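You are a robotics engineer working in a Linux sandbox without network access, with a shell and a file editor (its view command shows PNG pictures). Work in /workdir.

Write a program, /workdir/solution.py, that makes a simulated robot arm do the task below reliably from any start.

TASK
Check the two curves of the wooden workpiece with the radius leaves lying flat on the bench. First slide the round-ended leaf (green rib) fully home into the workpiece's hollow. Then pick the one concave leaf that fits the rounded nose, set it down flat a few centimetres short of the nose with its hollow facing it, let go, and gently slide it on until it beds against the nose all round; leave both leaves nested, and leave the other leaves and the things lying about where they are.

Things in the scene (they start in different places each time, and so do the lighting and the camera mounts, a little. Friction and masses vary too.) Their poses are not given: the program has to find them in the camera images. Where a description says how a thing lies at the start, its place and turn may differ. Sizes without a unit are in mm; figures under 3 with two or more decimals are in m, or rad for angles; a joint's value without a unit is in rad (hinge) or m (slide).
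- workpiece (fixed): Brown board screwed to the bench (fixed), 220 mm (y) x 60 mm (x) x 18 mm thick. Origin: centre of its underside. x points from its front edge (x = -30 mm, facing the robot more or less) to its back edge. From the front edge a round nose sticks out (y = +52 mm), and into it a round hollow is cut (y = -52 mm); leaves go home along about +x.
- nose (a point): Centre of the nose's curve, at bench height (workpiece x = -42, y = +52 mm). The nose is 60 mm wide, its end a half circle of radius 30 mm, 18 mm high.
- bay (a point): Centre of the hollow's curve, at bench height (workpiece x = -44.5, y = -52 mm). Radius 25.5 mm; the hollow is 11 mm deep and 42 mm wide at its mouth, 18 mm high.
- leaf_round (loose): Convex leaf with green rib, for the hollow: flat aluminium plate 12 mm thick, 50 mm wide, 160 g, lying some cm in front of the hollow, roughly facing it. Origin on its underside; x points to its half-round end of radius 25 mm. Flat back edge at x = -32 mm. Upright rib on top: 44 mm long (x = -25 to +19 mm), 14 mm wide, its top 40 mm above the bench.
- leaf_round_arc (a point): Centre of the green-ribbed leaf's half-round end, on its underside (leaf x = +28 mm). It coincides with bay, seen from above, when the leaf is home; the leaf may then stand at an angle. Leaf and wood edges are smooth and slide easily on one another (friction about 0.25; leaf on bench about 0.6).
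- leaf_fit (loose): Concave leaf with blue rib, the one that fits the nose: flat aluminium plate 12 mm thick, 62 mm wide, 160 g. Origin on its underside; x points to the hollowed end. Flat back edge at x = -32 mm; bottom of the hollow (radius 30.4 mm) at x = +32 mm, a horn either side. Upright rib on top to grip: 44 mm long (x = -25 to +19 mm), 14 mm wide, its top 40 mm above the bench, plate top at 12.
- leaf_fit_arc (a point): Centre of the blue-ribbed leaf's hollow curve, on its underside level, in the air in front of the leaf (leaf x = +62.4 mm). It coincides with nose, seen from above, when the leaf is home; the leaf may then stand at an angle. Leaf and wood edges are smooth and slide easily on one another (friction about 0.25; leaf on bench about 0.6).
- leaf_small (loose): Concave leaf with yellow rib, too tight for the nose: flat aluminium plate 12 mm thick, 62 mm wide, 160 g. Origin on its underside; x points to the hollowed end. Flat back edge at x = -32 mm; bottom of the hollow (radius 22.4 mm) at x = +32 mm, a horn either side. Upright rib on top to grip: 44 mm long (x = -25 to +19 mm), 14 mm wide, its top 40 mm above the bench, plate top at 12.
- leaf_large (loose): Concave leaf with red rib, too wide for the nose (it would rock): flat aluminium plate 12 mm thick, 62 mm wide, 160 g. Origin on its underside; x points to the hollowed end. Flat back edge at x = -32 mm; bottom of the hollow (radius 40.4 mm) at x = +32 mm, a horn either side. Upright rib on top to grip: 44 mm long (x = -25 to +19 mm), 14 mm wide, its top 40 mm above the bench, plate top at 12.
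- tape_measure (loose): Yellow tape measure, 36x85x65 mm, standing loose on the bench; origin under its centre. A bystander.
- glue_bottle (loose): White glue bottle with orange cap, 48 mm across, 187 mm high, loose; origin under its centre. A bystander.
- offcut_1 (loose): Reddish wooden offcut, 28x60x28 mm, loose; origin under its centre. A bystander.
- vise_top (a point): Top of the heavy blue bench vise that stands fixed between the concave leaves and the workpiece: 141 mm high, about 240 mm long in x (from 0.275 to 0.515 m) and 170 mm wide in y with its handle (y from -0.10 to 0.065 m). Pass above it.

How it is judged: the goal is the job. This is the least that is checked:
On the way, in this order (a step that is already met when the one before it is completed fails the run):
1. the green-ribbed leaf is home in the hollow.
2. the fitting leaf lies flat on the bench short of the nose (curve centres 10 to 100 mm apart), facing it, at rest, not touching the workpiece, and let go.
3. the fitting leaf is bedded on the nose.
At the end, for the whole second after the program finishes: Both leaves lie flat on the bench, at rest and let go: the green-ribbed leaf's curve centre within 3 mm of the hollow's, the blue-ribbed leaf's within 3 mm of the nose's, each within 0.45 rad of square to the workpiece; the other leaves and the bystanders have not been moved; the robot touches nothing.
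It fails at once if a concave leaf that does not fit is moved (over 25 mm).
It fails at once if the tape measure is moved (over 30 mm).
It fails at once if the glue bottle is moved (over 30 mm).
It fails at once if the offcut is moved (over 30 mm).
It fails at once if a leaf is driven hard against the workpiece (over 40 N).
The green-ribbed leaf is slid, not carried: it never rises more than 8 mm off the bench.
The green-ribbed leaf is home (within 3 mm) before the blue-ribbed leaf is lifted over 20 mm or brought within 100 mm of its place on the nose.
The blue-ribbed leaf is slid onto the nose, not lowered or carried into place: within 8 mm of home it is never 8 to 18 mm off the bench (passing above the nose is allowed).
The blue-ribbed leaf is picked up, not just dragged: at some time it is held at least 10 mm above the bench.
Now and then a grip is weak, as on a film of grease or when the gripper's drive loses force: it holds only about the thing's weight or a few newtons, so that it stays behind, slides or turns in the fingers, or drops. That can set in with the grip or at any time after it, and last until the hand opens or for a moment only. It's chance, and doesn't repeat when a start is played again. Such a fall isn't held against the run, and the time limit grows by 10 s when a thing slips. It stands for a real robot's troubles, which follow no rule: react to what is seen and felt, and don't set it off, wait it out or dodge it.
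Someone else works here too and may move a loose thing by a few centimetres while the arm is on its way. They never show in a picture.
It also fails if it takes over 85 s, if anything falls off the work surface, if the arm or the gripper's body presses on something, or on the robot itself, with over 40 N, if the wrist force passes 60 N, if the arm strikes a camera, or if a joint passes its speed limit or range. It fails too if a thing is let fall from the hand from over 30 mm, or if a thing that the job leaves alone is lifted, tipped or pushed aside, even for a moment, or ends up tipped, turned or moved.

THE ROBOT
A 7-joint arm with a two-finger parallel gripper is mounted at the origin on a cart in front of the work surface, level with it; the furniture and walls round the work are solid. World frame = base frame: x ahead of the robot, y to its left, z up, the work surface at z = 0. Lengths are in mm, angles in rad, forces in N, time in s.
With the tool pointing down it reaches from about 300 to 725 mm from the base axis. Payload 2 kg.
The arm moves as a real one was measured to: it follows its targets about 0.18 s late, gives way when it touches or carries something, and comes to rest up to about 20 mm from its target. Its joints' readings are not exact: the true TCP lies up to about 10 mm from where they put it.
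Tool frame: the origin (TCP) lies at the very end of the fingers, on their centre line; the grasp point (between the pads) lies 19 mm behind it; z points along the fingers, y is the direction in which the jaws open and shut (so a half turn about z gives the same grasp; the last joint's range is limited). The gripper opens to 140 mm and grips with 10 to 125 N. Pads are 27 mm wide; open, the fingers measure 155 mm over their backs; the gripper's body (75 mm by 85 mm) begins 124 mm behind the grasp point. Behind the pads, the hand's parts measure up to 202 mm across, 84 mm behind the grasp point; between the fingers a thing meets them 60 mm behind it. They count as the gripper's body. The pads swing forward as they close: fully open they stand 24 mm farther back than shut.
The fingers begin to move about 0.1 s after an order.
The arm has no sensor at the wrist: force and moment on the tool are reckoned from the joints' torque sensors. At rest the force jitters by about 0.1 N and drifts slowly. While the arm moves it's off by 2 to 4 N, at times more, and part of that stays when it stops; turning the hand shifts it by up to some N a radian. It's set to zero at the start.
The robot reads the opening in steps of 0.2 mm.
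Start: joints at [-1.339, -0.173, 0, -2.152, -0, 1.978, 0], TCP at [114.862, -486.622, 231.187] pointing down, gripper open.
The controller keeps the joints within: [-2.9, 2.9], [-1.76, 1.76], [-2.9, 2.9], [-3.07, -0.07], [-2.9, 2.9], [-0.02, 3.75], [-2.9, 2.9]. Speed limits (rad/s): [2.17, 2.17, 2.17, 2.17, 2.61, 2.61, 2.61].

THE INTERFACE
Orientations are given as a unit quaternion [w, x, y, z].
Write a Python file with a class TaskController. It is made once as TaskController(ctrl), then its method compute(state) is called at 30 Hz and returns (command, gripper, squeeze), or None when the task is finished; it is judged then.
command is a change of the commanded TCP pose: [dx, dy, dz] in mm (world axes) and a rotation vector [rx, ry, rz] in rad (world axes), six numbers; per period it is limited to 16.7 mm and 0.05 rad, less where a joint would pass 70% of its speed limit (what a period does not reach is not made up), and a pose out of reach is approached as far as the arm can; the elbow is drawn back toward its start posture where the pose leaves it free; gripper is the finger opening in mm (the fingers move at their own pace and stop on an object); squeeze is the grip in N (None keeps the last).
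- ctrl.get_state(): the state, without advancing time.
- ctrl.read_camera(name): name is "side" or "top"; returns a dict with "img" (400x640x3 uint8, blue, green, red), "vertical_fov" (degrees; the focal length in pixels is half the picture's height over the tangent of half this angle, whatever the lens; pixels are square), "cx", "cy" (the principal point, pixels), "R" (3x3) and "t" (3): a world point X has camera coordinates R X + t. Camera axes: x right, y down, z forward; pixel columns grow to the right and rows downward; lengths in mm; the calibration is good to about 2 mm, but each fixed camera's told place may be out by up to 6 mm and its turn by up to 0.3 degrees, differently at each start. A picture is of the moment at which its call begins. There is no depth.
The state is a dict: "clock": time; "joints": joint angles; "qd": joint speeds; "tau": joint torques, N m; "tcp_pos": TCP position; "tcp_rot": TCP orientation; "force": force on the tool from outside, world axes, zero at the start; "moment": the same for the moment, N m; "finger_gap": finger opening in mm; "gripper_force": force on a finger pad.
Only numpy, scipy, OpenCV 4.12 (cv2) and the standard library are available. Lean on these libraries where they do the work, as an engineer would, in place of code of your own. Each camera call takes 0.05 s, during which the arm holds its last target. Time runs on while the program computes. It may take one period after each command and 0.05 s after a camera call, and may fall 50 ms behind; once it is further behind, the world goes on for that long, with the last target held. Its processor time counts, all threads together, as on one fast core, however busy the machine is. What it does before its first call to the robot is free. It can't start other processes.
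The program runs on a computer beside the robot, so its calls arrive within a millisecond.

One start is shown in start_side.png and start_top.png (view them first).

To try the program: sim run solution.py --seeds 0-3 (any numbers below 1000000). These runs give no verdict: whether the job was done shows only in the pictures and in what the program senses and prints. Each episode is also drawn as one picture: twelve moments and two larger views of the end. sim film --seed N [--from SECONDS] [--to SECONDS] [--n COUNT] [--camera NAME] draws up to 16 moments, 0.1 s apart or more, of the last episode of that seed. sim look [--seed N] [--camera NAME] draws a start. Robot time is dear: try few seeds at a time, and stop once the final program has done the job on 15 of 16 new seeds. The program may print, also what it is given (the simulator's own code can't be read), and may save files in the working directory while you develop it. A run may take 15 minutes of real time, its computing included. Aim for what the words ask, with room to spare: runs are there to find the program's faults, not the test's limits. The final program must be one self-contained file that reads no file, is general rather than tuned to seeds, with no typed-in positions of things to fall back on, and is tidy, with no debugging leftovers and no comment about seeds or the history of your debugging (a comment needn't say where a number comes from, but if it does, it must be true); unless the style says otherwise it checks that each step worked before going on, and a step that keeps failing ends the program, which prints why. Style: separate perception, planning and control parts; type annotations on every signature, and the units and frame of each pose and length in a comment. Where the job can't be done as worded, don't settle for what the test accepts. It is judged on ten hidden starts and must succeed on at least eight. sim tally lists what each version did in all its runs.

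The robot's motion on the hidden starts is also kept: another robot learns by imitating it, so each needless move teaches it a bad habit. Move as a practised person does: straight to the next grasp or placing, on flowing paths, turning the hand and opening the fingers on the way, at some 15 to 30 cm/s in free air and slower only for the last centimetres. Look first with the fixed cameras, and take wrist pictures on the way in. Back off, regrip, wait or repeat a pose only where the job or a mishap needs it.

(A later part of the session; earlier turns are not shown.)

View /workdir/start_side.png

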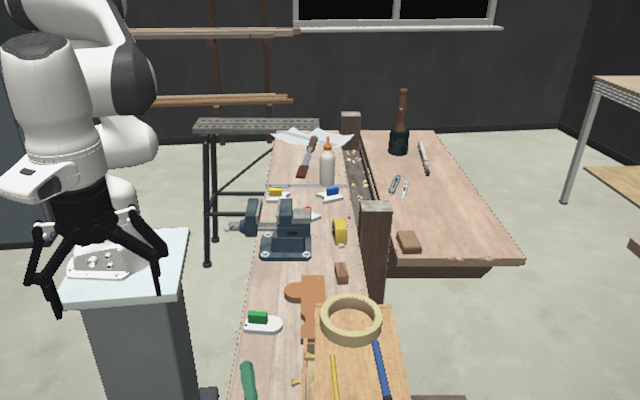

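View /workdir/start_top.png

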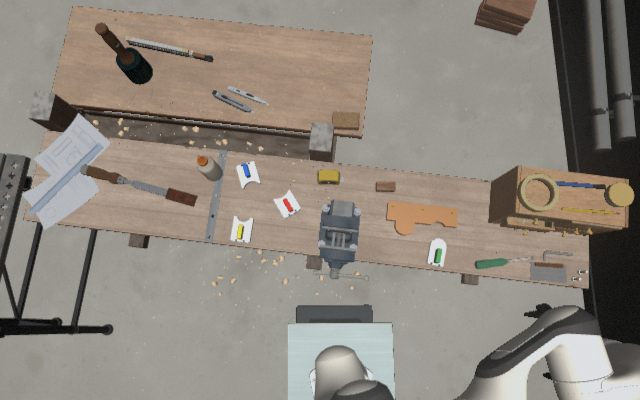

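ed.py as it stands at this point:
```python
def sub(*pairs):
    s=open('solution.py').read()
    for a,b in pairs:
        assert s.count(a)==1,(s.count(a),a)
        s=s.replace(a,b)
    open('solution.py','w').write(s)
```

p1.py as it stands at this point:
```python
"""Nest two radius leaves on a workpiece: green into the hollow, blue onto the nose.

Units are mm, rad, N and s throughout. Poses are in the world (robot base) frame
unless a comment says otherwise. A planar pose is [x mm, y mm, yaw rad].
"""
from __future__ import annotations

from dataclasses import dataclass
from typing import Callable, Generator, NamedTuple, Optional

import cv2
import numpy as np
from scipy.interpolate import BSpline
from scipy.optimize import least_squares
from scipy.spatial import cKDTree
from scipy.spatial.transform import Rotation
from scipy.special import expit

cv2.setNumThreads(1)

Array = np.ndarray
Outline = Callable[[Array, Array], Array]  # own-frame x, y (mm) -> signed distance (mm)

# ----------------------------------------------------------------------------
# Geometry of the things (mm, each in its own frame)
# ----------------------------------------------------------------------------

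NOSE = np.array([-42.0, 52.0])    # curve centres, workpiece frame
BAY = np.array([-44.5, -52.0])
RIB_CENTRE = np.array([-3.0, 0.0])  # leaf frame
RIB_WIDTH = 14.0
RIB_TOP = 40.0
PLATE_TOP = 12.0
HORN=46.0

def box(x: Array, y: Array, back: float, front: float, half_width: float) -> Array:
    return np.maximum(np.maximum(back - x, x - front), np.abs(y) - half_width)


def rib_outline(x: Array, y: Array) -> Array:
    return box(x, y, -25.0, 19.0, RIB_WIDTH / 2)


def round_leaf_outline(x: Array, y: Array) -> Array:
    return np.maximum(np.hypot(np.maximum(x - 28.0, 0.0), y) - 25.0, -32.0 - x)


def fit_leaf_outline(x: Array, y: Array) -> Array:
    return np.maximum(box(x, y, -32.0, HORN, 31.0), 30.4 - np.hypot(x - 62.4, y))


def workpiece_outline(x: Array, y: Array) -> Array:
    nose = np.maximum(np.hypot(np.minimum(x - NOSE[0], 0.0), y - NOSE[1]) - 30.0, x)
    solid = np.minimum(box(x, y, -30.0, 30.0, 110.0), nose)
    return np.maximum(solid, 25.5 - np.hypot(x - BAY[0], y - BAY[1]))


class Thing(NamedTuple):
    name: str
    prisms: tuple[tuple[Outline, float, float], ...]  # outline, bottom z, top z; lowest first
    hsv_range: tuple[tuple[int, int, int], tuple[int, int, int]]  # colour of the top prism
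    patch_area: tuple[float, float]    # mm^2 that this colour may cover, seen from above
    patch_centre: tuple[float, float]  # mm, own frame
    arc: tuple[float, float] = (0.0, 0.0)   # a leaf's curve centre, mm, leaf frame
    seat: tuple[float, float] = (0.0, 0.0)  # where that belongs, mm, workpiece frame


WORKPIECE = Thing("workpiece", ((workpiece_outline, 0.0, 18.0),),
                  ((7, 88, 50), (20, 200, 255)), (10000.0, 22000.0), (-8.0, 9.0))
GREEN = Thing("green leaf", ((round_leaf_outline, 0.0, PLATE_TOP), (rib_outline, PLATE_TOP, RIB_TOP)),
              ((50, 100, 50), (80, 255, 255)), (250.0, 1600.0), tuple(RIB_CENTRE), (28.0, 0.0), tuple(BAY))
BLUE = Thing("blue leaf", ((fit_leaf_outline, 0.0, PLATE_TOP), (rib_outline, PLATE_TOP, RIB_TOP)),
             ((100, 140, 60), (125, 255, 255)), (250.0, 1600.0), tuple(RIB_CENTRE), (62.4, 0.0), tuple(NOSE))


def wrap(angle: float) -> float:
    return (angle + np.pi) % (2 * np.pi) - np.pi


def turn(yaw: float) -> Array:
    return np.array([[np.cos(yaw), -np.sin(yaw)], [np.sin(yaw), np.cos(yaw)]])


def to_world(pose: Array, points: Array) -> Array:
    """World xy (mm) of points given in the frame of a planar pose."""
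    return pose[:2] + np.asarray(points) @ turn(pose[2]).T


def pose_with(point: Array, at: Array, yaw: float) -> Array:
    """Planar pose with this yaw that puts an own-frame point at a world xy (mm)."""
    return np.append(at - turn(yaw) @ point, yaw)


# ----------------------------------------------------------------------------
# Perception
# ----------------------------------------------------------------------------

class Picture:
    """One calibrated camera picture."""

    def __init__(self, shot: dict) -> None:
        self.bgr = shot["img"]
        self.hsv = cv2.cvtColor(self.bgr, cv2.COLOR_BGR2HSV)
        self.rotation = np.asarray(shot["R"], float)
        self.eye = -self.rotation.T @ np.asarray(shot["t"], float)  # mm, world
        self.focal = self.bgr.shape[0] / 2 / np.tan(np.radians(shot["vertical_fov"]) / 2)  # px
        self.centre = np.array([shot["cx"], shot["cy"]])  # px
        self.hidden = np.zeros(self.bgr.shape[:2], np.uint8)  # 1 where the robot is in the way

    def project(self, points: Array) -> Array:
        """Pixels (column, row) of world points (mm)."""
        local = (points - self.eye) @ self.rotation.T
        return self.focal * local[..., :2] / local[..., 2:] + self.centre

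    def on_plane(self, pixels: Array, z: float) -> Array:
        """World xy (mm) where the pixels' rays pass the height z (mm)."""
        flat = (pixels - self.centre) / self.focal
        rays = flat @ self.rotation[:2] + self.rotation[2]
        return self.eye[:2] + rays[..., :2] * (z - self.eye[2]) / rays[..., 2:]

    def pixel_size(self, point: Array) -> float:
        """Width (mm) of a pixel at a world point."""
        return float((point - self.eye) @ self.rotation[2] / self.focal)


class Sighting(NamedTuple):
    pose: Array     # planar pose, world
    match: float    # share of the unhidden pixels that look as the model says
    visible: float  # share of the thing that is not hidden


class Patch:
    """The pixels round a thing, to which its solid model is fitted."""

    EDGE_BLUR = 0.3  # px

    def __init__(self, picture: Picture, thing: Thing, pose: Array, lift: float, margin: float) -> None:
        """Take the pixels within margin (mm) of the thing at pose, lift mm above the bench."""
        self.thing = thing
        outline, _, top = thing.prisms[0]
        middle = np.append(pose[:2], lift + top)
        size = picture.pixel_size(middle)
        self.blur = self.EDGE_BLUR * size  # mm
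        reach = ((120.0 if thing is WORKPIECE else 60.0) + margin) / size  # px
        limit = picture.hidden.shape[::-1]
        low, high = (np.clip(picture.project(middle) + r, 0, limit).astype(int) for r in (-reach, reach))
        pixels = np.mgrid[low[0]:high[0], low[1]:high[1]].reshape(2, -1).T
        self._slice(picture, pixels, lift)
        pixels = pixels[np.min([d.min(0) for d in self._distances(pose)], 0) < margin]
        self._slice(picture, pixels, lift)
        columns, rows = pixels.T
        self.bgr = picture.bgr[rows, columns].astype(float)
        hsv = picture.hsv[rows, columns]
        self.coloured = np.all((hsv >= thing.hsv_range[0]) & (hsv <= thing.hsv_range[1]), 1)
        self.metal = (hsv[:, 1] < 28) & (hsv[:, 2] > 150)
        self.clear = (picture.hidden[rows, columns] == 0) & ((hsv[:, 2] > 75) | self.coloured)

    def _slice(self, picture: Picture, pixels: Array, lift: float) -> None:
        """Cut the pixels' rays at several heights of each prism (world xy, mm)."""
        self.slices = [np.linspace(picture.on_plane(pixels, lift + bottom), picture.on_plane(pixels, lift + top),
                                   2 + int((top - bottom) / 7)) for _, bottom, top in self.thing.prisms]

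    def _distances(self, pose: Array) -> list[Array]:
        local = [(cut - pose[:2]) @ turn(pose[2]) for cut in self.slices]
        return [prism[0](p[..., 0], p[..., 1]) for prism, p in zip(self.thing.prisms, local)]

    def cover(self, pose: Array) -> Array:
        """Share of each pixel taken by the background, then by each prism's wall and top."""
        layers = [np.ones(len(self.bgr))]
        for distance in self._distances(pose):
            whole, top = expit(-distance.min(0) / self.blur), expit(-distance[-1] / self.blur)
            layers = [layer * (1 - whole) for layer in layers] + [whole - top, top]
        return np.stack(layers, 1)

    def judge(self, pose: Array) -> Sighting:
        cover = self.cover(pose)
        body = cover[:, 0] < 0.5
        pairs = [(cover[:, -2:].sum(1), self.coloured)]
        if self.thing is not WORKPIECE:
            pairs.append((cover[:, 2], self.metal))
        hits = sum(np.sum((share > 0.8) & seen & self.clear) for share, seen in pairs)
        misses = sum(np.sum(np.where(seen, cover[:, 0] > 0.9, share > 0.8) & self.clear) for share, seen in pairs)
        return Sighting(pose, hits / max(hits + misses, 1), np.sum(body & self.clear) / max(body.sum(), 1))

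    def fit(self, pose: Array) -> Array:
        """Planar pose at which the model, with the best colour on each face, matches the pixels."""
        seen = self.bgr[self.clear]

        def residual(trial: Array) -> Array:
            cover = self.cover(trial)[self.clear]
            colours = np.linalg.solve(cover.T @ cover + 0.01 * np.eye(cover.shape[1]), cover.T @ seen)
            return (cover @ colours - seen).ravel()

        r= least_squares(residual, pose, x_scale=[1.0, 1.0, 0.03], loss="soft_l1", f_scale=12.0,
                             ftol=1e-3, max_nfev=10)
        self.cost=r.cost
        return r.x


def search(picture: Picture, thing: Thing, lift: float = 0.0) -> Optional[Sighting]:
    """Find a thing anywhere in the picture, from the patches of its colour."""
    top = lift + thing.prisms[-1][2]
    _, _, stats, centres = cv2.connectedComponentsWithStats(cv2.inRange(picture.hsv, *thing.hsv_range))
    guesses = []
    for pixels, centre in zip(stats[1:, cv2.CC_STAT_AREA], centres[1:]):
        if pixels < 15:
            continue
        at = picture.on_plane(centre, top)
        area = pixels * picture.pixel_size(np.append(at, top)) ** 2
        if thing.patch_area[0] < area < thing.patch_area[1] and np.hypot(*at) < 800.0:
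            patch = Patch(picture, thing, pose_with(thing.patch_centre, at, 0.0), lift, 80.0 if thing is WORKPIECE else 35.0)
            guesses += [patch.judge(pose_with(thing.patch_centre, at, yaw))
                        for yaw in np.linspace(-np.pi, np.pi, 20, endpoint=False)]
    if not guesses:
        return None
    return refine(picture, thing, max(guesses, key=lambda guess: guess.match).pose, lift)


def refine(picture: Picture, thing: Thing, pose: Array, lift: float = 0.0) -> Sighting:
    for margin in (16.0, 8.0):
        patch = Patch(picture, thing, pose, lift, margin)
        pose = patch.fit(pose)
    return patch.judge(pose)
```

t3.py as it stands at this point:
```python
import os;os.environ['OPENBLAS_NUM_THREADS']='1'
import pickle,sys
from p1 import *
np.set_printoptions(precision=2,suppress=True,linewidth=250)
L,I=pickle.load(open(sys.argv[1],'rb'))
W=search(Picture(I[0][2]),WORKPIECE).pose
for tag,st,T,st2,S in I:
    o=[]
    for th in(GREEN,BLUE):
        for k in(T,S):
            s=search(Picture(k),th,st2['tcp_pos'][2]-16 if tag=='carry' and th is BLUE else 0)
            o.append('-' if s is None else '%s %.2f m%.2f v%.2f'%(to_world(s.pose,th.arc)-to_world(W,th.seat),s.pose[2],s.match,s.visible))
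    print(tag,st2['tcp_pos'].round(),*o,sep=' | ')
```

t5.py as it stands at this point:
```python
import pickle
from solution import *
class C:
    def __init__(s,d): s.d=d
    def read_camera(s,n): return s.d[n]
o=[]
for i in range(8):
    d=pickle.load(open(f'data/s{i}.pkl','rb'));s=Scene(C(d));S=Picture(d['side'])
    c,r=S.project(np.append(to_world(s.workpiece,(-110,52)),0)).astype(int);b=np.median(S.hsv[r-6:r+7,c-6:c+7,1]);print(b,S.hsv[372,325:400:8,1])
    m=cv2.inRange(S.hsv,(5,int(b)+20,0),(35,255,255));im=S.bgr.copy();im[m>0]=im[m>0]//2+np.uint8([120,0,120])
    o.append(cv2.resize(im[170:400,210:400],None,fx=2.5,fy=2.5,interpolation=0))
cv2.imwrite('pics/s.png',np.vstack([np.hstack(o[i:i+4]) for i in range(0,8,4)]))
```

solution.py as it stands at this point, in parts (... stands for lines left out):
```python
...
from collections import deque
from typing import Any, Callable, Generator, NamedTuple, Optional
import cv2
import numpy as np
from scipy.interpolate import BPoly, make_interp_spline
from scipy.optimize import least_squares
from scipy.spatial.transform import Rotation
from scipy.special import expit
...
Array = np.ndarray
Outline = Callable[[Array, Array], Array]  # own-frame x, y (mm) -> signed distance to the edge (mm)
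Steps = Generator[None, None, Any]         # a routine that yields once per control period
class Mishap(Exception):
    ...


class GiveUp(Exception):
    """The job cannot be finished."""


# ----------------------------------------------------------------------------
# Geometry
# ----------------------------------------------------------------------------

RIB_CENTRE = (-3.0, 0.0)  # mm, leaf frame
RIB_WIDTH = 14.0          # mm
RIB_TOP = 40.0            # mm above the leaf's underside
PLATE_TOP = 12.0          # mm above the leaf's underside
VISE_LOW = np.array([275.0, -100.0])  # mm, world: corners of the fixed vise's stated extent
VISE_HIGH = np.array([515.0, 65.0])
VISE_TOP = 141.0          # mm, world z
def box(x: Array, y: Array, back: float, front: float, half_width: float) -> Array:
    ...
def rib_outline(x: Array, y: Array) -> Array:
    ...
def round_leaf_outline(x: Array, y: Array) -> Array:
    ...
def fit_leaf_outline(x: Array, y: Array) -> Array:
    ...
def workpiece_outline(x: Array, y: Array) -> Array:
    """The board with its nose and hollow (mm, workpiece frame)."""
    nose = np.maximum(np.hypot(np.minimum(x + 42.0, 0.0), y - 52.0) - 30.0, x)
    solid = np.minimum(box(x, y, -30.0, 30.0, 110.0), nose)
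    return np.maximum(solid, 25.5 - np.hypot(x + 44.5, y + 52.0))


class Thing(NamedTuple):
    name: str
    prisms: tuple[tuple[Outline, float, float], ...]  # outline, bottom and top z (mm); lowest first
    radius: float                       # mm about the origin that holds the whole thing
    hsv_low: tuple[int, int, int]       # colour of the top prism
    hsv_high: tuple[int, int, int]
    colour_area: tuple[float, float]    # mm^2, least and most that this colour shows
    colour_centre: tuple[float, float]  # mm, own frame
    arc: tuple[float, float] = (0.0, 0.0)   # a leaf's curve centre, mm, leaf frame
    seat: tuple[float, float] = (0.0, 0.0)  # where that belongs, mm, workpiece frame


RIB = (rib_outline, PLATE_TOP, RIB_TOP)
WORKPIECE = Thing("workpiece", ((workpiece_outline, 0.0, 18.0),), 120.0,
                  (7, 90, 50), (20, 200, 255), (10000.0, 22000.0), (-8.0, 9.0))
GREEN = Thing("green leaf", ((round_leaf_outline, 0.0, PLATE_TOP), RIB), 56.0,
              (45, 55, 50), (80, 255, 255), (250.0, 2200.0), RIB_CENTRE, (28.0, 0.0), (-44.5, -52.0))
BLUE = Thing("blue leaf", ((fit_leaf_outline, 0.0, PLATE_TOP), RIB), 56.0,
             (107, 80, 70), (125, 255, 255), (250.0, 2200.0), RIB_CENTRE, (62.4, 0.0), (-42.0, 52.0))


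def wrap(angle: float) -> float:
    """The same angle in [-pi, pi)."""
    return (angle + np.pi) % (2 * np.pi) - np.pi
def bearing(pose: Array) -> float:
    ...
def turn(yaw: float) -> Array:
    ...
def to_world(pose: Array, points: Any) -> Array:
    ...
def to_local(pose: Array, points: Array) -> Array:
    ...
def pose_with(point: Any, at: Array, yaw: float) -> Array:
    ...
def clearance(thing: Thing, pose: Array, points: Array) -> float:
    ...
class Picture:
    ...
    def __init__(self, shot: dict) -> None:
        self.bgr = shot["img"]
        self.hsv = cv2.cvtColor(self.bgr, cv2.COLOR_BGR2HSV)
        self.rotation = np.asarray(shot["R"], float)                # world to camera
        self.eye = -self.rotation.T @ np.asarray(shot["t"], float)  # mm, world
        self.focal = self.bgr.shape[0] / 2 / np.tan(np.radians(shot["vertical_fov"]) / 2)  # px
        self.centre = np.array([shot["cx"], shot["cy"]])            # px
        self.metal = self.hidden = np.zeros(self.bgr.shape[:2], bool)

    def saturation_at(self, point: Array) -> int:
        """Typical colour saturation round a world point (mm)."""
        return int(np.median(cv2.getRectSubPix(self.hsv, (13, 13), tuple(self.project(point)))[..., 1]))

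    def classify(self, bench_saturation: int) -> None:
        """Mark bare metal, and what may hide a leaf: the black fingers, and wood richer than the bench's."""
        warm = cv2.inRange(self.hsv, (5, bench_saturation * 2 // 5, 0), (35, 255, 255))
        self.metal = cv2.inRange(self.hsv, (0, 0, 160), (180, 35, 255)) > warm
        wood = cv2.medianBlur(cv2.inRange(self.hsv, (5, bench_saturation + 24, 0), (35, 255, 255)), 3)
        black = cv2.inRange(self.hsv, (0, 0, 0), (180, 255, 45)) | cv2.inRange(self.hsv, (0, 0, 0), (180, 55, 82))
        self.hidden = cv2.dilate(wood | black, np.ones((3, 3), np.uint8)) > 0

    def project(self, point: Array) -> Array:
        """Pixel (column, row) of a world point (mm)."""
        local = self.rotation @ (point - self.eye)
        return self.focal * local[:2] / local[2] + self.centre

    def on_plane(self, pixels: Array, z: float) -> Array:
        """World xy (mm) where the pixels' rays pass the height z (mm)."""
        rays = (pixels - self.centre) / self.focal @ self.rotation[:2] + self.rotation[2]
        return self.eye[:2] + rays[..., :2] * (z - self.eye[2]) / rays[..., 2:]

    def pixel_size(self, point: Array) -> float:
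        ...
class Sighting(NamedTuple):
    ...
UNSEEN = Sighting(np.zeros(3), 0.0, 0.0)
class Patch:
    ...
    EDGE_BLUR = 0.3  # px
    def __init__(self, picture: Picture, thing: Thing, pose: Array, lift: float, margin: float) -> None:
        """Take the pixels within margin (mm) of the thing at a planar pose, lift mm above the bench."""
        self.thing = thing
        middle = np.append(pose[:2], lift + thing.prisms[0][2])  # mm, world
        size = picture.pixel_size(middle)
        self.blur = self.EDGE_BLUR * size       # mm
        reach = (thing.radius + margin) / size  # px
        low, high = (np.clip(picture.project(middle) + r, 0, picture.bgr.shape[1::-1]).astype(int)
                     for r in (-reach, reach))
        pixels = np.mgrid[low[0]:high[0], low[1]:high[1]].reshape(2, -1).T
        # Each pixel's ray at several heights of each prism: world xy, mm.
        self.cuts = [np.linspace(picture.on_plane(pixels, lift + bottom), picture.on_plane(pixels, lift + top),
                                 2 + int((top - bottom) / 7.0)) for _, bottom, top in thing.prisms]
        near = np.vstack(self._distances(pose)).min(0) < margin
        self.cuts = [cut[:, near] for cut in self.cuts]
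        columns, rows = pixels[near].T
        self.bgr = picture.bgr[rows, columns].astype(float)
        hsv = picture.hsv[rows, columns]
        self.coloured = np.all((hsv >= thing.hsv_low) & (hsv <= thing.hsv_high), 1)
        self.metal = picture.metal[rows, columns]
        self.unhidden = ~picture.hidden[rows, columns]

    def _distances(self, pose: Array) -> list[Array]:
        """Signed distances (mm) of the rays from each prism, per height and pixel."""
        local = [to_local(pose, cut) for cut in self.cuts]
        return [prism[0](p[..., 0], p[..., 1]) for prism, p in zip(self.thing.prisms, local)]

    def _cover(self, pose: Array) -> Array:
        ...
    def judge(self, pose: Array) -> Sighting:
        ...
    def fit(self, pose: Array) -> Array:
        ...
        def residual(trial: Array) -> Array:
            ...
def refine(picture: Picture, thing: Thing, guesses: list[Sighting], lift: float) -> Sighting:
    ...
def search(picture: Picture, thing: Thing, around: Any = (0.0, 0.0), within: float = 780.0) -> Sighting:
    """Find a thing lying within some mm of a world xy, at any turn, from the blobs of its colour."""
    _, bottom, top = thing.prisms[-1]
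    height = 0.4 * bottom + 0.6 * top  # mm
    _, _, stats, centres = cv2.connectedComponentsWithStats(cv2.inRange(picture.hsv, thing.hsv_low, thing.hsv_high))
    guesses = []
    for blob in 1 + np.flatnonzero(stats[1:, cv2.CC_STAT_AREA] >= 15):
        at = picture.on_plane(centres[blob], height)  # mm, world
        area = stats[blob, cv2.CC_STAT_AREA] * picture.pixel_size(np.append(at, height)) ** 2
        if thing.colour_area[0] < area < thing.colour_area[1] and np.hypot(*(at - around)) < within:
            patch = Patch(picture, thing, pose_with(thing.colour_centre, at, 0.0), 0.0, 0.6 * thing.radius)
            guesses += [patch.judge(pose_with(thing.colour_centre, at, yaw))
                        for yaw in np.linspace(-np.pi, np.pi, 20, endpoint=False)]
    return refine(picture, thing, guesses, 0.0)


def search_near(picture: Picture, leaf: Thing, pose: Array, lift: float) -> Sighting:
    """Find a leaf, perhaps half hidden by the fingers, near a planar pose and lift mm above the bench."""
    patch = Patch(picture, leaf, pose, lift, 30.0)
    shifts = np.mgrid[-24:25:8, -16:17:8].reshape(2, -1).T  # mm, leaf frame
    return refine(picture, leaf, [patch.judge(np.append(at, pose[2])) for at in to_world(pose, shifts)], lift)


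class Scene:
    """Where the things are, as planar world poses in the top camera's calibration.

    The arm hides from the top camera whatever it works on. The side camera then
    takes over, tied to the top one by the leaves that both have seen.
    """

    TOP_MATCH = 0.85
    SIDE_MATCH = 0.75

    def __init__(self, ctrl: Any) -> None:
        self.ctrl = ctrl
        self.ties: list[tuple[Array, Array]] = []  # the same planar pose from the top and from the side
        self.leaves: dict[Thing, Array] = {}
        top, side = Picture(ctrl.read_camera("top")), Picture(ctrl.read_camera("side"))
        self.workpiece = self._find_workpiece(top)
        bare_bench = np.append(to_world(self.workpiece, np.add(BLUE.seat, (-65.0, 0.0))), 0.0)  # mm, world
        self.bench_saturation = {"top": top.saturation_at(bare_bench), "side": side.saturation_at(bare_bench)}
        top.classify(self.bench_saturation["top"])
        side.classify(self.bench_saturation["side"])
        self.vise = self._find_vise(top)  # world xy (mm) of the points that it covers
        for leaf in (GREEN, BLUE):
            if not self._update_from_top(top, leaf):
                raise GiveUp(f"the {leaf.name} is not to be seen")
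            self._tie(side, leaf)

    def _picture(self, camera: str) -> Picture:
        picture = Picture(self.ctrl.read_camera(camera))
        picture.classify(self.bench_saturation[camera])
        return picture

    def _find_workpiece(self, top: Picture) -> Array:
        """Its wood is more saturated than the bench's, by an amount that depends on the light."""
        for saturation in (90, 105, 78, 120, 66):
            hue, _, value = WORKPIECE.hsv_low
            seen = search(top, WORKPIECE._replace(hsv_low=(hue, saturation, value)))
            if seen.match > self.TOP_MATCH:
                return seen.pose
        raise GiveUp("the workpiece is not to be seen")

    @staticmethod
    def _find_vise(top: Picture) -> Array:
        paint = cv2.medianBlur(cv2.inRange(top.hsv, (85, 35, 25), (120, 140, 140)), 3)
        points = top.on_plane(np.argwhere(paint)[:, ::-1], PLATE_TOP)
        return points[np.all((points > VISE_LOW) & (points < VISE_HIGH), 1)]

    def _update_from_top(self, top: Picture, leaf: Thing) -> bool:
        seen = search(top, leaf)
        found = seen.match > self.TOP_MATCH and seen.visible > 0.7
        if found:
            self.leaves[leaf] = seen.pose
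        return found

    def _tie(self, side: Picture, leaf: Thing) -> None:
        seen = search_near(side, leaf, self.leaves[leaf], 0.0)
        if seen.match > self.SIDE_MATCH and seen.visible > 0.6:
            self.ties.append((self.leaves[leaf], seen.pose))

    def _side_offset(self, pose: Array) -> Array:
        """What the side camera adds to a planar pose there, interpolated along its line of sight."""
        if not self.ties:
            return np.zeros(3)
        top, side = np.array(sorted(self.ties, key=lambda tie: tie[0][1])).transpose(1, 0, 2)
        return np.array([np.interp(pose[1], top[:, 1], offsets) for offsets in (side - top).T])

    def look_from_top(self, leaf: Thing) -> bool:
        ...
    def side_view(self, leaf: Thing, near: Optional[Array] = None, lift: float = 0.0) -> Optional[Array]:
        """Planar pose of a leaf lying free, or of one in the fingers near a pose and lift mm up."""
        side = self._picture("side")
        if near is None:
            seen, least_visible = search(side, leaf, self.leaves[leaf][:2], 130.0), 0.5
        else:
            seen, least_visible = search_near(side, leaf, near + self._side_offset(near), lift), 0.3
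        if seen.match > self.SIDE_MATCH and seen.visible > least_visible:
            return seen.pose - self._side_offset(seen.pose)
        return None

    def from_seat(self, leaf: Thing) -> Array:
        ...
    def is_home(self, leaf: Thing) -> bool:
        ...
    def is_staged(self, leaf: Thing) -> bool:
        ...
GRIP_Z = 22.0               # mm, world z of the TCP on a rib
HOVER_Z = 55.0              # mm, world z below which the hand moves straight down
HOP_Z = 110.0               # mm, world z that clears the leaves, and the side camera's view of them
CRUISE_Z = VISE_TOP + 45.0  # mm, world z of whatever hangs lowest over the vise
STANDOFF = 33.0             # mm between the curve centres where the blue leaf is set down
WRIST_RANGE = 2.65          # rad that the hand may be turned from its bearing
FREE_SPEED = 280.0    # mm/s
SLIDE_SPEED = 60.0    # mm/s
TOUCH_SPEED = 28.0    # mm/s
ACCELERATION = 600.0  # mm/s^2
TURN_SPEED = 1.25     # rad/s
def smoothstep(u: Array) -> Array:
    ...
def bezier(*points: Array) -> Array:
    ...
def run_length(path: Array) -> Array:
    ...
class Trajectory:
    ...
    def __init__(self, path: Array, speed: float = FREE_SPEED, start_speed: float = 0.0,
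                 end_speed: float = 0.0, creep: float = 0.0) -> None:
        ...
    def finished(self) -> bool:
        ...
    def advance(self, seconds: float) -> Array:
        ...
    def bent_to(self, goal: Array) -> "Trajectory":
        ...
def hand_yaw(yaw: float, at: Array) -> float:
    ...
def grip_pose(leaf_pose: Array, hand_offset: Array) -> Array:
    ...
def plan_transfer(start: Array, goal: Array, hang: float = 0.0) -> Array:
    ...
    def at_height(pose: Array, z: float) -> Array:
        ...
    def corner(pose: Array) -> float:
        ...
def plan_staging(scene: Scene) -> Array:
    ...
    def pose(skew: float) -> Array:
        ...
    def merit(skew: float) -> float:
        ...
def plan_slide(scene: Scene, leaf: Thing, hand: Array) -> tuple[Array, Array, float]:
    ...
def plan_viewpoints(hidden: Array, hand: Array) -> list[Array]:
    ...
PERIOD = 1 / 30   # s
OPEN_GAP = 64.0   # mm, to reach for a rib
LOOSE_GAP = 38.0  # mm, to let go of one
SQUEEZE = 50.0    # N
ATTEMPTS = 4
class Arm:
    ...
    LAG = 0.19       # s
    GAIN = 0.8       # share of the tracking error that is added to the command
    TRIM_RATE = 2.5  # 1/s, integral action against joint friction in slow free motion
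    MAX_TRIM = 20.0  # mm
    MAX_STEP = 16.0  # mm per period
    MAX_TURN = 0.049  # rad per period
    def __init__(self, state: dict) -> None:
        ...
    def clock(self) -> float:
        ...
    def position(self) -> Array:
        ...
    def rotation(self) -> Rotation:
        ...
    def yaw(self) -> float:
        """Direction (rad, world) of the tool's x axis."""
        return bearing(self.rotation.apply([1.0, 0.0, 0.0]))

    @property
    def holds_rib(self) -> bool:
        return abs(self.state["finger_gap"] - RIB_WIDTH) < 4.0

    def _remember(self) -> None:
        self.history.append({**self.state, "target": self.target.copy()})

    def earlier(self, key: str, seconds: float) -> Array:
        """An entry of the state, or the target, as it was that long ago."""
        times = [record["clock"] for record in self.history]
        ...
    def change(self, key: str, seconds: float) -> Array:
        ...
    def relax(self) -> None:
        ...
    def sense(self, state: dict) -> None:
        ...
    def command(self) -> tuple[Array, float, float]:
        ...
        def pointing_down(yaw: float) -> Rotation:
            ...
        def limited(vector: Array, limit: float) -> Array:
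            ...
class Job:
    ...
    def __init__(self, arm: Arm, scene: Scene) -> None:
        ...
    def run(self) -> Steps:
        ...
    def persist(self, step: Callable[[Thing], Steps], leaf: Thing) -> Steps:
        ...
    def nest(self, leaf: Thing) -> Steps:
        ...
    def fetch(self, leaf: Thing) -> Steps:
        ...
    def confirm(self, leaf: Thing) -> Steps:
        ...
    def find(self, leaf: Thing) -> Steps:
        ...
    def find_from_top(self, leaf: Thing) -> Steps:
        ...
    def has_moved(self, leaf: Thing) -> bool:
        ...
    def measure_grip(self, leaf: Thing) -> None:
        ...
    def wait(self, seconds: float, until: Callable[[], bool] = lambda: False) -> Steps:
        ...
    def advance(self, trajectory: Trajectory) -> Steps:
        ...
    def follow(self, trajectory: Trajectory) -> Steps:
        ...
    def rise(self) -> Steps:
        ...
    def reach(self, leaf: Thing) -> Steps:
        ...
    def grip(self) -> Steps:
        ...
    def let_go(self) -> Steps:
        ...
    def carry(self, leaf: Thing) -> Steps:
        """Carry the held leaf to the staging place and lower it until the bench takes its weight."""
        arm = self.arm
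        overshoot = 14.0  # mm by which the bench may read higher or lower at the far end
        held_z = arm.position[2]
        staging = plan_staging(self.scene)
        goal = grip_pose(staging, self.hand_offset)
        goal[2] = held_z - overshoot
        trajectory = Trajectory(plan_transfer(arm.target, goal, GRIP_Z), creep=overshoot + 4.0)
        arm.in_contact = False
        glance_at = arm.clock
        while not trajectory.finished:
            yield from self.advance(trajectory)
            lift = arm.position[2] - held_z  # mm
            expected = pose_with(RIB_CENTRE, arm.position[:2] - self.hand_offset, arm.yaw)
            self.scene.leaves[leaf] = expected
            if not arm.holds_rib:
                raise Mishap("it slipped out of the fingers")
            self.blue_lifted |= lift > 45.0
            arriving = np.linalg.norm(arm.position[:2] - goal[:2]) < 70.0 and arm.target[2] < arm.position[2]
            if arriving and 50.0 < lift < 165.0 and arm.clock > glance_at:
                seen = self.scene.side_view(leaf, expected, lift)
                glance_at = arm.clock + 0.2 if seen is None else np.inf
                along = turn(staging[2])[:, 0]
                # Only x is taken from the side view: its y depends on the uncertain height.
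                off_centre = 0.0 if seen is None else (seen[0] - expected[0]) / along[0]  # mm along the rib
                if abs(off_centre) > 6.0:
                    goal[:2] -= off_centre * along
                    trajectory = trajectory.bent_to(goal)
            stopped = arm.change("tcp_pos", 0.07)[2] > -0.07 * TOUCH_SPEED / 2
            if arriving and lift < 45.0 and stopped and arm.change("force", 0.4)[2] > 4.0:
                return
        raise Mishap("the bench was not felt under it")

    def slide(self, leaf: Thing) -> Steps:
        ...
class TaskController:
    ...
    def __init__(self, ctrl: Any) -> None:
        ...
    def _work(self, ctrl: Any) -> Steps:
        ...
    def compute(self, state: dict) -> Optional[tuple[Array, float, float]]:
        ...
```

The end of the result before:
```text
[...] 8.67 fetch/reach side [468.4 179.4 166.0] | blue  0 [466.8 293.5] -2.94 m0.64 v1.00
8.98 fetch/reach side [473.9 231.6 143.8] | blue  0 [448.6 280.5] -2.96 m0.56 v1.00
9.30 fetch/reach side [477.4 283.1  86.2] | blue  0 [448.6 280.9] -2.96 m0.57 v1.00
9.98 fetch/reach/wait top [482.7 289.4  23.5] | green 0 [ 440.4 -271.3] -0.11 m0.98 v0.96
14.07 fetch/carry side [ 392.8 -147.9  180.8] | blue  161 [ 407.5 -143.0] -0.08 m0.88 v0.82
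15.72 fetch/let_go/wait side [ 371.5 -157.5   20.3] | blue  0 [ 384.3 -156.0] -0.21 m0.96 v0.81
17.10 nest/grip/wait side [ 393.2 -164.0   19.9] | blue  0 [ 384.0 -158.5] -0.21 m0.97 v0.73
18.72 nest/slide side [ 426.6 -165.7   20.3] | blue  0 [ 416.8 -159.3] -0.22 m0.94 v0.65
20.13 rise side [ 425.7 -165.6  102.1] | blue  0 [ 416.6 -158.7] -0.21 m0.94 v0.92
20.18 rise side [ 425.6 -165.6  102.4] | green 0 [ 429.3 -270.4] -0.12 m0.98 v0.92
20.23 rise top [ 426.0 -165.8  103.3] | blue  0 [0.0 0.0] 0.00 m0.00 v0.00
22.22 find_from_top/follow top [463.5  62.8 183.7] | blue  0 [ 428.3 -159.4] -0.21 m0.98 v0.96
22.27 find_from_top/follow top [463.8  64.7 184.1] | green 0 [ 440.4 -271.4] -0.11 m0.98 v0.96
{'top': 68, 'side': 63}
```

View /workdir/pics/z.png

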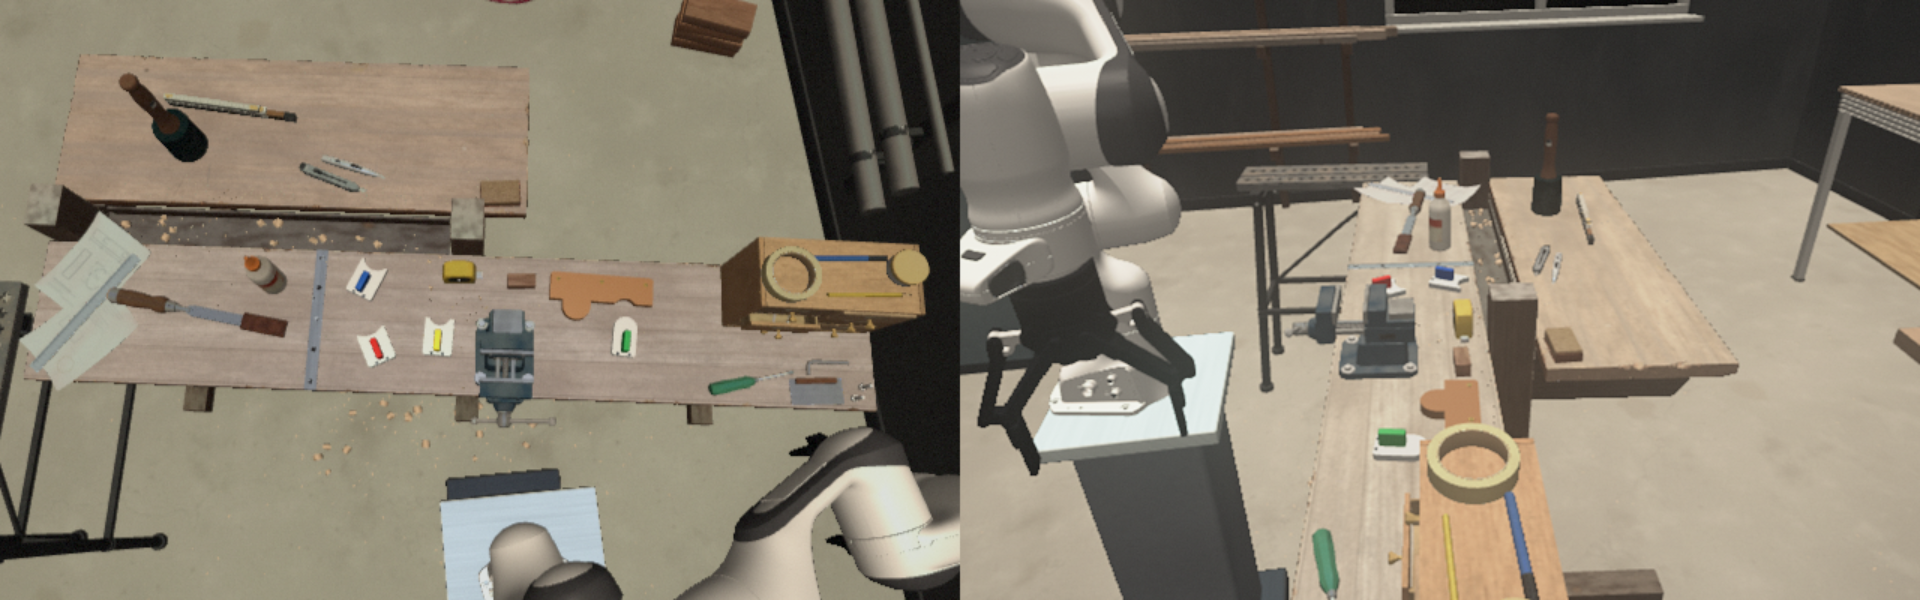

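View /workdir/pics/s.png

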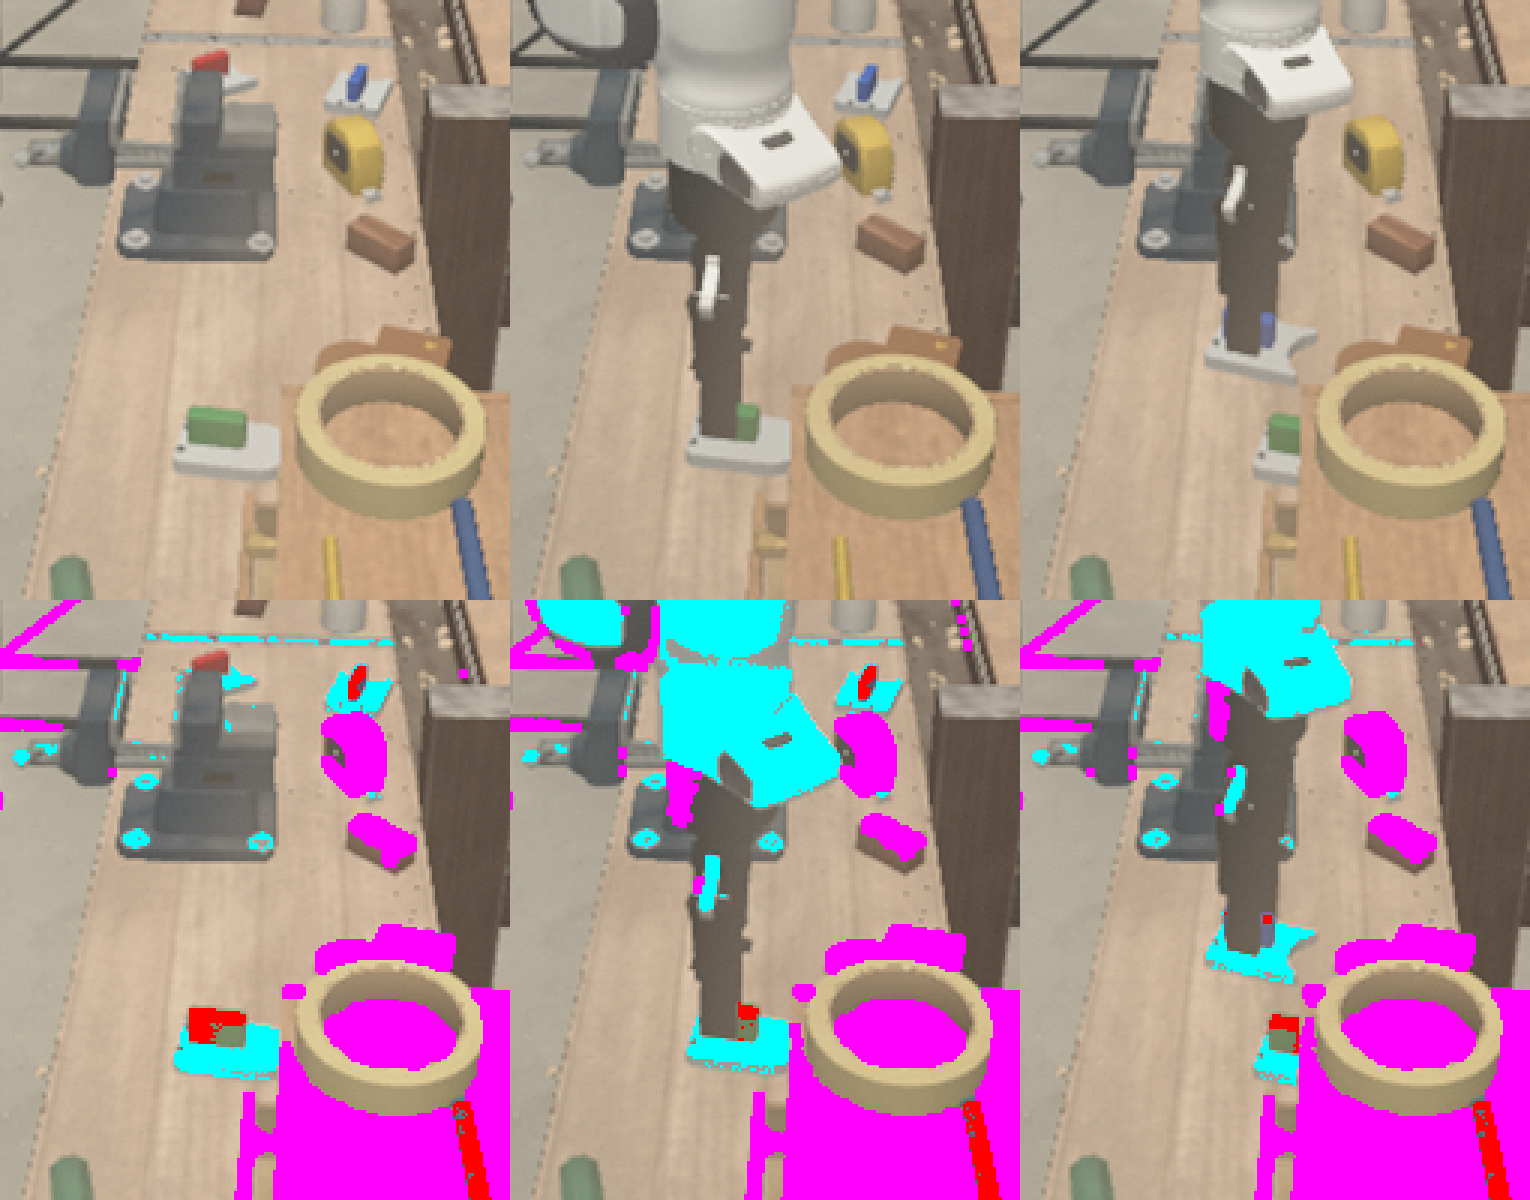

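```bash
cd /workdir; python3 - <<'E'
from ed import sub
s=open('solution.py').read()
def between(a,b): return s[s.index(a):s.index(b)]
sub((between('    hsv_low: tuple','    colour_area:'),'''    tint: Callable[[Array], Array]      # picture -> strength of the top prism's colour in each pixel
    least_tint: int                     # strength from which a pixel counts as having that colour
'''),
('class Thing(NamedTuple)','''def greenness(bgr: Array) -> Array:
    blue, green, red = cv2.split(bgr)
    return cv2.subtract(green, cv2.max(blue, red))


def blueness(bgr: Array) -> Array:
    blue, green, red = cv2.split(bgr)
    return cv2.subtract(blue, cv2.max(green, red))


def brownness(bgr: Array) -> Array:
    """Saturation of the pixels that have the hue of wood."""
    hsv = cv2.cvtColor(bgr, cv2.COLOR_BGR2HSV)
    return cv2.medianBlur(hsv[..., 1] & cv2.inRange(hsv, (4, 0, 40), (35, 255, 255)), 3)


class Thing(NamedTuple)'''),
('# Geometry\n','# The things: shapes and colours\n'),
('(7, 90, 50), (20, 200, 255)','brownness, 90'),
('(45, 55, 50), (80, 255, 255), (250.0, 2200.0)','greenness, 12, (250.0, 2600.0)'),
('(107, 80, 70), (125, 255, 255), (250.0, 2200.0)','blueness, 19, (250.0, 2600.0)'),
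('        self.hsv = cv2.cvtColor(self.bgr, cv2.COLOR_BGR2HSV)\n','        self.tints = {tint: tint(self.bgr) for tint in (greenness, blueness, brownness)}\n'),
(between('        self.metal = self.hidden','    def project'),'''        self.hidden = np.zeros(self.bgr.shape[:2], bool)

    def coloured(self, thing: Thing) -> Array:
        """Mask of the pixels that have the thing's colour."""
        return self.tints[thing.tint] >= thing.least_tint

    def shade_at(self, points: Array) -> tuple[float, float]:
        """Typical brownness and brightness at world points (mm)."""
        columns, rows = np.clip(self.project(points), 0, np.subtract(self.bgr.shape[1::-1], 1)).astype(int).T
        return np.median(self.tints[brownness][rows, columns]), np.median(self.bgr[rows, columns].max(1))

    def mark_hidden(self, bench_brownness: float, bench_brightness: float) -> None:
        """Mark what may hide a leaf: broad dark things (fingers, vise) and wood browner than the bench."""
        blue, green, red = cv2.split(self.bgr)
        dark = cv2.max(cv2.max(blue, green), red) < 0.64 * bench_brightness
        dark &= ~self.coloured(GREEN) & ~self.coloured(BLUE)
        broad = cv2.morphologyEx(cv2.medianBlur(dark.view(np.uint8), 3), cv2.MORPH_OPEN, np.ones((7, 5), np.uint8))
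        wood = self.tints[brownness] > bench_brownness + 22
        self.hidden = cv2.dilate(broad | wood, np.ones((3, 3), np.uint8)) > 0

'''),
(between('    def project','    def on_plane'),'''    def project(self, points: Array) -> Array:
        """Pixels (column, row) of world points (mm)."""
        local = (points - self.eye) @ self.rotation.T
        return self.focal * local[..., :2] / local[..., 2:] + self.centre

'''),
(between('        near = np.vstack(','    def _distances'),'''        distance = np.vstack(self._distances(pose)).min(0)
        near = distance < margin
        self.cuts = [cut[:, near] for cut in self.cuts]
        columns, rows = pixels[near].T
        self.bgr = picture.bgr[rows, columns].astype(float)
        self.coloured = picture.coloured(thing)[rows, columns]
        self.unhidden = ~picture.hidden[rows, columns]
        self.metal = self._find_metal(distance[near] > 3.0)

    def _find_metal(self, outside: Array) -> Array:
        """Mask of the pixels clearly whiter than the bench, which fills most of those outside the thing."""
        whiteness = self.bgr @ [1.0, 0.0, -0.4]
        plain = self.unhidden & ~self.coloured
        if not np.any(plain & outside):
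            return np.zeros_like(plain)
        bench, plate = np.median(whiteness[plain & outside]), np.percentile(whiteness[plain], 95)
        return plain & (whiteness > bench + max((plate - bench) / 2, 8.0))

'''),
('cv2.inRange(picture.hsv, thing.hsv_low, thing.hsv_high)','picture.coloured(thing).view(np.uint8)'),
(between('        bare_bench =','        self.vise = '),'''        in_front = to_world(self.workpiece, np.mgrid[-140:-79:6, -20:100:6].reshape(2, -1).T)  # mm, world
        bench = np.column_stack([in_front, np.zeros(len(in_front))])
        self.bench_shade = {"top": top.shade_at(bench), "side": side.shade_at(bench)}
        top.mark_hidden(*self.bench_shade["top"])
        side.mark_hidden(*self.bench_shade["side"])
'''),
('picture.classify(self.bench_saturation[camera])','picture.mark_hidden(*self.bench_shade[camera])'),
(between('    def _find_workpiece','    def _update_from_top'),'''    @staticmethod
    def _find_workpiece(top: Picture) -> Array:
        """Its wood is browner than the bench, by an amount that depends on the light and the lens."""
        best = UNSEEN
        for least_tint in (90, 102, 80, 114, 72, 64, 126):
            best = max(best, search(top, WORKPIECE._replace(least_tint=least_tint)), key=lambda seen: seen.match)
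            if best.match > 0.9:
                break
        if best.match < 0.6:
            raise GiveUp("the workpiece is not to be seen")
        return best.pose

    @staticmethod
    def _find_vise(top: Picture) -> Array:
        """Its body is the broad patch within its stated extent that is not brown."""
        body = cv2.morphologyEx((top.tints[brownness] < 12).view(np.uint8), cv2.MORPH_OPEN, np.ones((5, 5), np.uint8))
        points = top.on_plane(np.argwhere(body)[:, ::-1], PLATE_TOP)
        return points[np.all((points > VISE_LOW) & (points < VISE_HIGH), 1)]

'''),
('TOP_MATCH = 0.85','TOP_MATCH = 0.8'),
# weak grip at lift-off
('''        held_z = arm.position[2]
''','''        start = arm.target.copy()  # hand pose
'''),
('goal[2] = held_z - overshoot','goal[2] = start[2] - overshoot'),
('lift = arm.position[2] - held_z','lift = arm.position[2] - start[2]'),
('''            self.blue_lifted |= lift''','''            if arm.state["gripper_force"] < 0.3 * SQUEEZE and np.hypot(*(arm.position - start[:3])[:2]) < 15.0:
                yield from self.put_back(start)
                raise Mishap("the grip went weak as it was lifted")
            self.blue_lifted |= lift'''),
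('''            stopped = arm.change("tcp_pos", 0.07)[2] > -0.07 * TOUCH_SPEED / 2
            if arriving and lift < 45.0 and stopped and arm.change("force", 0.4)[2] > 4.0:
                return
        raise Mishap("the bench was not felt under it")
''','''            if arriving and lift < 30.0 and arm.has_landed:
                return
        yield from self.wait(0.4, lambda: arm.has_landed)
        if not arm.has_landed:
            raise Mishap("the bench was not felt under it")

    def put_back(self, start: Array) -> Steps:
        """Lower a slipping leaf to the hand pose at which it was taken, as long as it is still held."""
        arm = self.arm
        arm.relax()
        trajectory = Trajectory(np.array([arm.target, start]))
        while not trajectory.finished and arm.holds_rib:
            yield from self.advance(trajectory)
            if arm.position[2] < start[2] + 20.0 and arm.has_landed:
                return
'''),
('''    def _remember(self)''','''    @property
    def has_landed(self) -> bool:
        """Whether something has just stopped the hand on its way down."""
        return self.change("tcp_pos", 0.07)[2] > -0.07 * TOUCH_SPEED / 2 and self.change("force", 0.4)[2] > 4.0

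    def _remember(self)'''),
)
E
for i in $(seq 20 49); do sim look --seed $i; done | tail -3; ls pics | head -8
cat > t6.py <<'E'
import os;os.environ['OPENBLAS_NUM_THREADS']='1'
import pickle,sys,glob,time
from solution import *
np.set_printoptions(precision=1,suppress=True,linewidth=250)
for f in sorted(glob.glob('data/d_*.pkl')):
    L,I=pickle.load(open(f,'rb'))
    class C:
        def read_camera(s,n): return I[n=='side'][3]
    sc=Scene(C());print(f,len(sc.ties),len(sc.vise),sc.vise.min(0),end=': ')
    for tag,n,st,k,rs in I[2:]:
        P=Picture(k);P.mark_hidden(*sc.bench_shade[n]);nm,lift,r=rs[0];l=GREEN if nm[0]=='g' else BLUE
        if r[1]==0: continue
        q=search(P,l,r[0][:2],130) if n=='top' or 'reach' in tag else search_near(P,l,r[0]+[5,-4,.04],lift)
        if n=='side' or q.match<.9: print('%s%s %d>%d/%d'%(n[0],nm[0],r[1]*100,q.match*100,q.visible*100),'D%.0f'%np.hypot(*(q.pose-r[0])[:2]) if np.hypot(*(q.pose-r[0])[:2])>1.5 else '',end='| ')
    print()
E
python3 t6.py
```

```text
picture: /workdir/pics/look_28.png
picture: /workdir/pics/look_29.png
picture: /workdir/pics/look_30.png
film_12_2.png
film_12_4.png
film_12_7.png
film_18_10.png
film_18_11.png
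film_18_12.png
film_18_4.png
film_18_9.png
data/d_1fdbd2.pkl 1 1431 [320.  -64.4]: sg 92>96/100 | sg 91>96/100 | sg 96>97/77 | sg 95>96/57 | sb 76>75/18 | sb 74>75/18 | sb 76>75/18 | sb 75>76/18 | sb 96>98/77 D3| sb 93>97/99 | sb 95>97/76 | sb 94>96/67 | sb 94>97/89 | sg 91>96/84 | 
data/d_308e6d.pkl 2 1727 [306.2 -68.7]: sg 95>97/100 | sg 95>97/100 | sg 95>97/100 | sg 96>98/81 | sg 96>97/72 | sb 90>97/95 | sb 89>97/95 | sb 90>97/95 | sb 92>99/64 D2| sb 96>97/67 | sb 96>97/82 | sb 95>97/70 | sb 93>97/90 | sg 95>97/90 | 
data/d_3a0406.pkl 1 2337 [306.7 -66.5]: sg 95>97/97 | sg 95>97/97 | sg 96>96/79 | sg 63>78/29 D3| tb 81>81/96 | sb 46>0/0 D528| sb 46>0/0 D527| sb 45>0/0 D533| sb 92>96/59 D2| sb 95>96/77 | sb 95>96/80 | sb 96>96/70 | sb 93>96/89 | sg 75>91/44 | 
data/d_5fb989.pkl 2 2083 [317.2 -74.7]: 
data/d_8447f5.pkl 2 1553 [315.  -62.8]: sg 79>93/93 | sg 82>93/93 | sg 57>94/67 D2| sb 88>96/96 | sb 87>95/96 | sb 87>95/96 | sb 88>95/97 | sb 87>95/97 | sb 54>96/68 D2| sb 53>96/66 | sb 52>93/69 D2| sb 47>95/64 | sb 63>92/100 | sb 62>92/100 | sb 63>92/100 | sb 63>92/100 | sb 54>93/76 D2| sb 51>92/63 D2| sb 58>89/87 | sg 26>46/73 | 
data/d_ae784f.pkl 1 2209 [289.8 -63.6]: sg 96>96/100 | sg 96>97/100 | sg 96>96/99 | sg 96>96/79 | sg 96>96/65 | sb 23>36/39 D20| sb 29>29/64 D16| sb 25>28/65 D18| sb 5>31/65 D42| sb 93>96/45 D3| sb 97>96/68 | sb 96>96/79 | sb 96>95/69 | sb 93>96/91 | sg 95>96/87 | 
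data/d_b722c0.pkl 2 2314 [304.3 -70.1]: sg 92>96/100 | sg 92>96/99 | sg 97>97/75 | sg 96>97/66 | sb 86>94/100 | sb 87>93/100 | sb 86>94/100 | sb 86>94/100 | sb 87>96/66 | sb 95>97/68 | sb 96>96/77 | sb 96>97/67 | sb 93>96/90 | sg 93>97/90 | 
data/d_d3352d.pkl 1 2177 [296.8 -68.6]: sg 95>96/100 | sg 95>97/100 | sg 95>96/76 | sg 96>97/67 | sb 63>95/59 D3| sb 63>95/59 D2| sb 56>92/52 D3| sb 57>92/51 D2| sb 88>93/65 D2| sb 96>97/81 | sb 96>97/73 | sb 94>96/65 | sb 94>96/91 | sg 97>98/91 |
```

```bash
cd /workdir; python3 - <<'E'
from ed import sub
sub(('''        """Its body is the broad patch within its stated extent that is not brown."""
        body = cv2.morphologyEx((top.tints[brownness] < 12).view(np.uint8), cv2.MORPH_OPEN, np.ones((5, 5), np.uint8))
''','''        """Its body is the broad dark patch within its stated extent that is not brown."""
        body = cv2.medianBlur((top.hidden & (top.tints[brownness] < 25)).view(np.uint8), 5)
'''),('130.0), 0.5','130.0), 0.4'))
import cv2;print(cv2.imread('pics/look_28.png').shape)
E
cat > t7.py <<'E'
import os;os.environ['OPENBLAS_NUM_THREADS']='1'
import pickle,sys,glob,time
from solution import *
np.set_printoptions(precision=2,suppress=True,linewidth=250)
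class C:
    def __init__(s,d): s.d=d
    def read_camera(s,n): return s.d[n]
D=[pickle.load(open(f'data/s{i}.pkl','rb')) for i in range(8)]
for f in glob.glob('data/d_*.pkl'):
    I=pickle.load(open(f,'rb'))[1];D.append({'top':I[0][3],'side':I[1][3]})
rng=np.random.default_rng(0);bad=0;n=0
for i,d in enumerate(D):
    s0=Scene(C(d));P=Picture(d['top'])
    for k in range(6):
        c=P.project(np.append([s0.workpiece,s0.leaves[GREEN],s0.leaves[BLUE]][k%3][:2],0))+rng.normal(0,25,2);sg=rng.uniform(30,80)
        Y,X=np.mgrid[:400,:640];a=(.6*np.exp(-((X-c[0])**2+(Y-c[1])**2)/2/sg**2))[...,None]
        im=d['top']['img'];im=(im*(1-a)+a*cv2.GaussianBlur(im,(0,0),25)+rng.normal(0,1,im.shape)).clip(0,255).astype('u1');n+=1
        try:
            s=Scene(C({'top':{**d['top'],'img':im},'side':d['side']}))
            e=np.array([s.workpiece-s0.workpiece]+[s.leaves[l]-s0.leaves[l] for l in(GREEN,BLUE)]);e[:,2]=wrap(e[:,2])*50
            if abs(e).max()>.6: print(i,k,e.ravel())
        except GiveUp as e: print(i,k,sg,e);bad+=1
print(bad,n)
E
python3 t7.py
```

```text
(400, 640, 3)
8 2 74.45452185765095 the blue leaf is not to be seen
1 96
```

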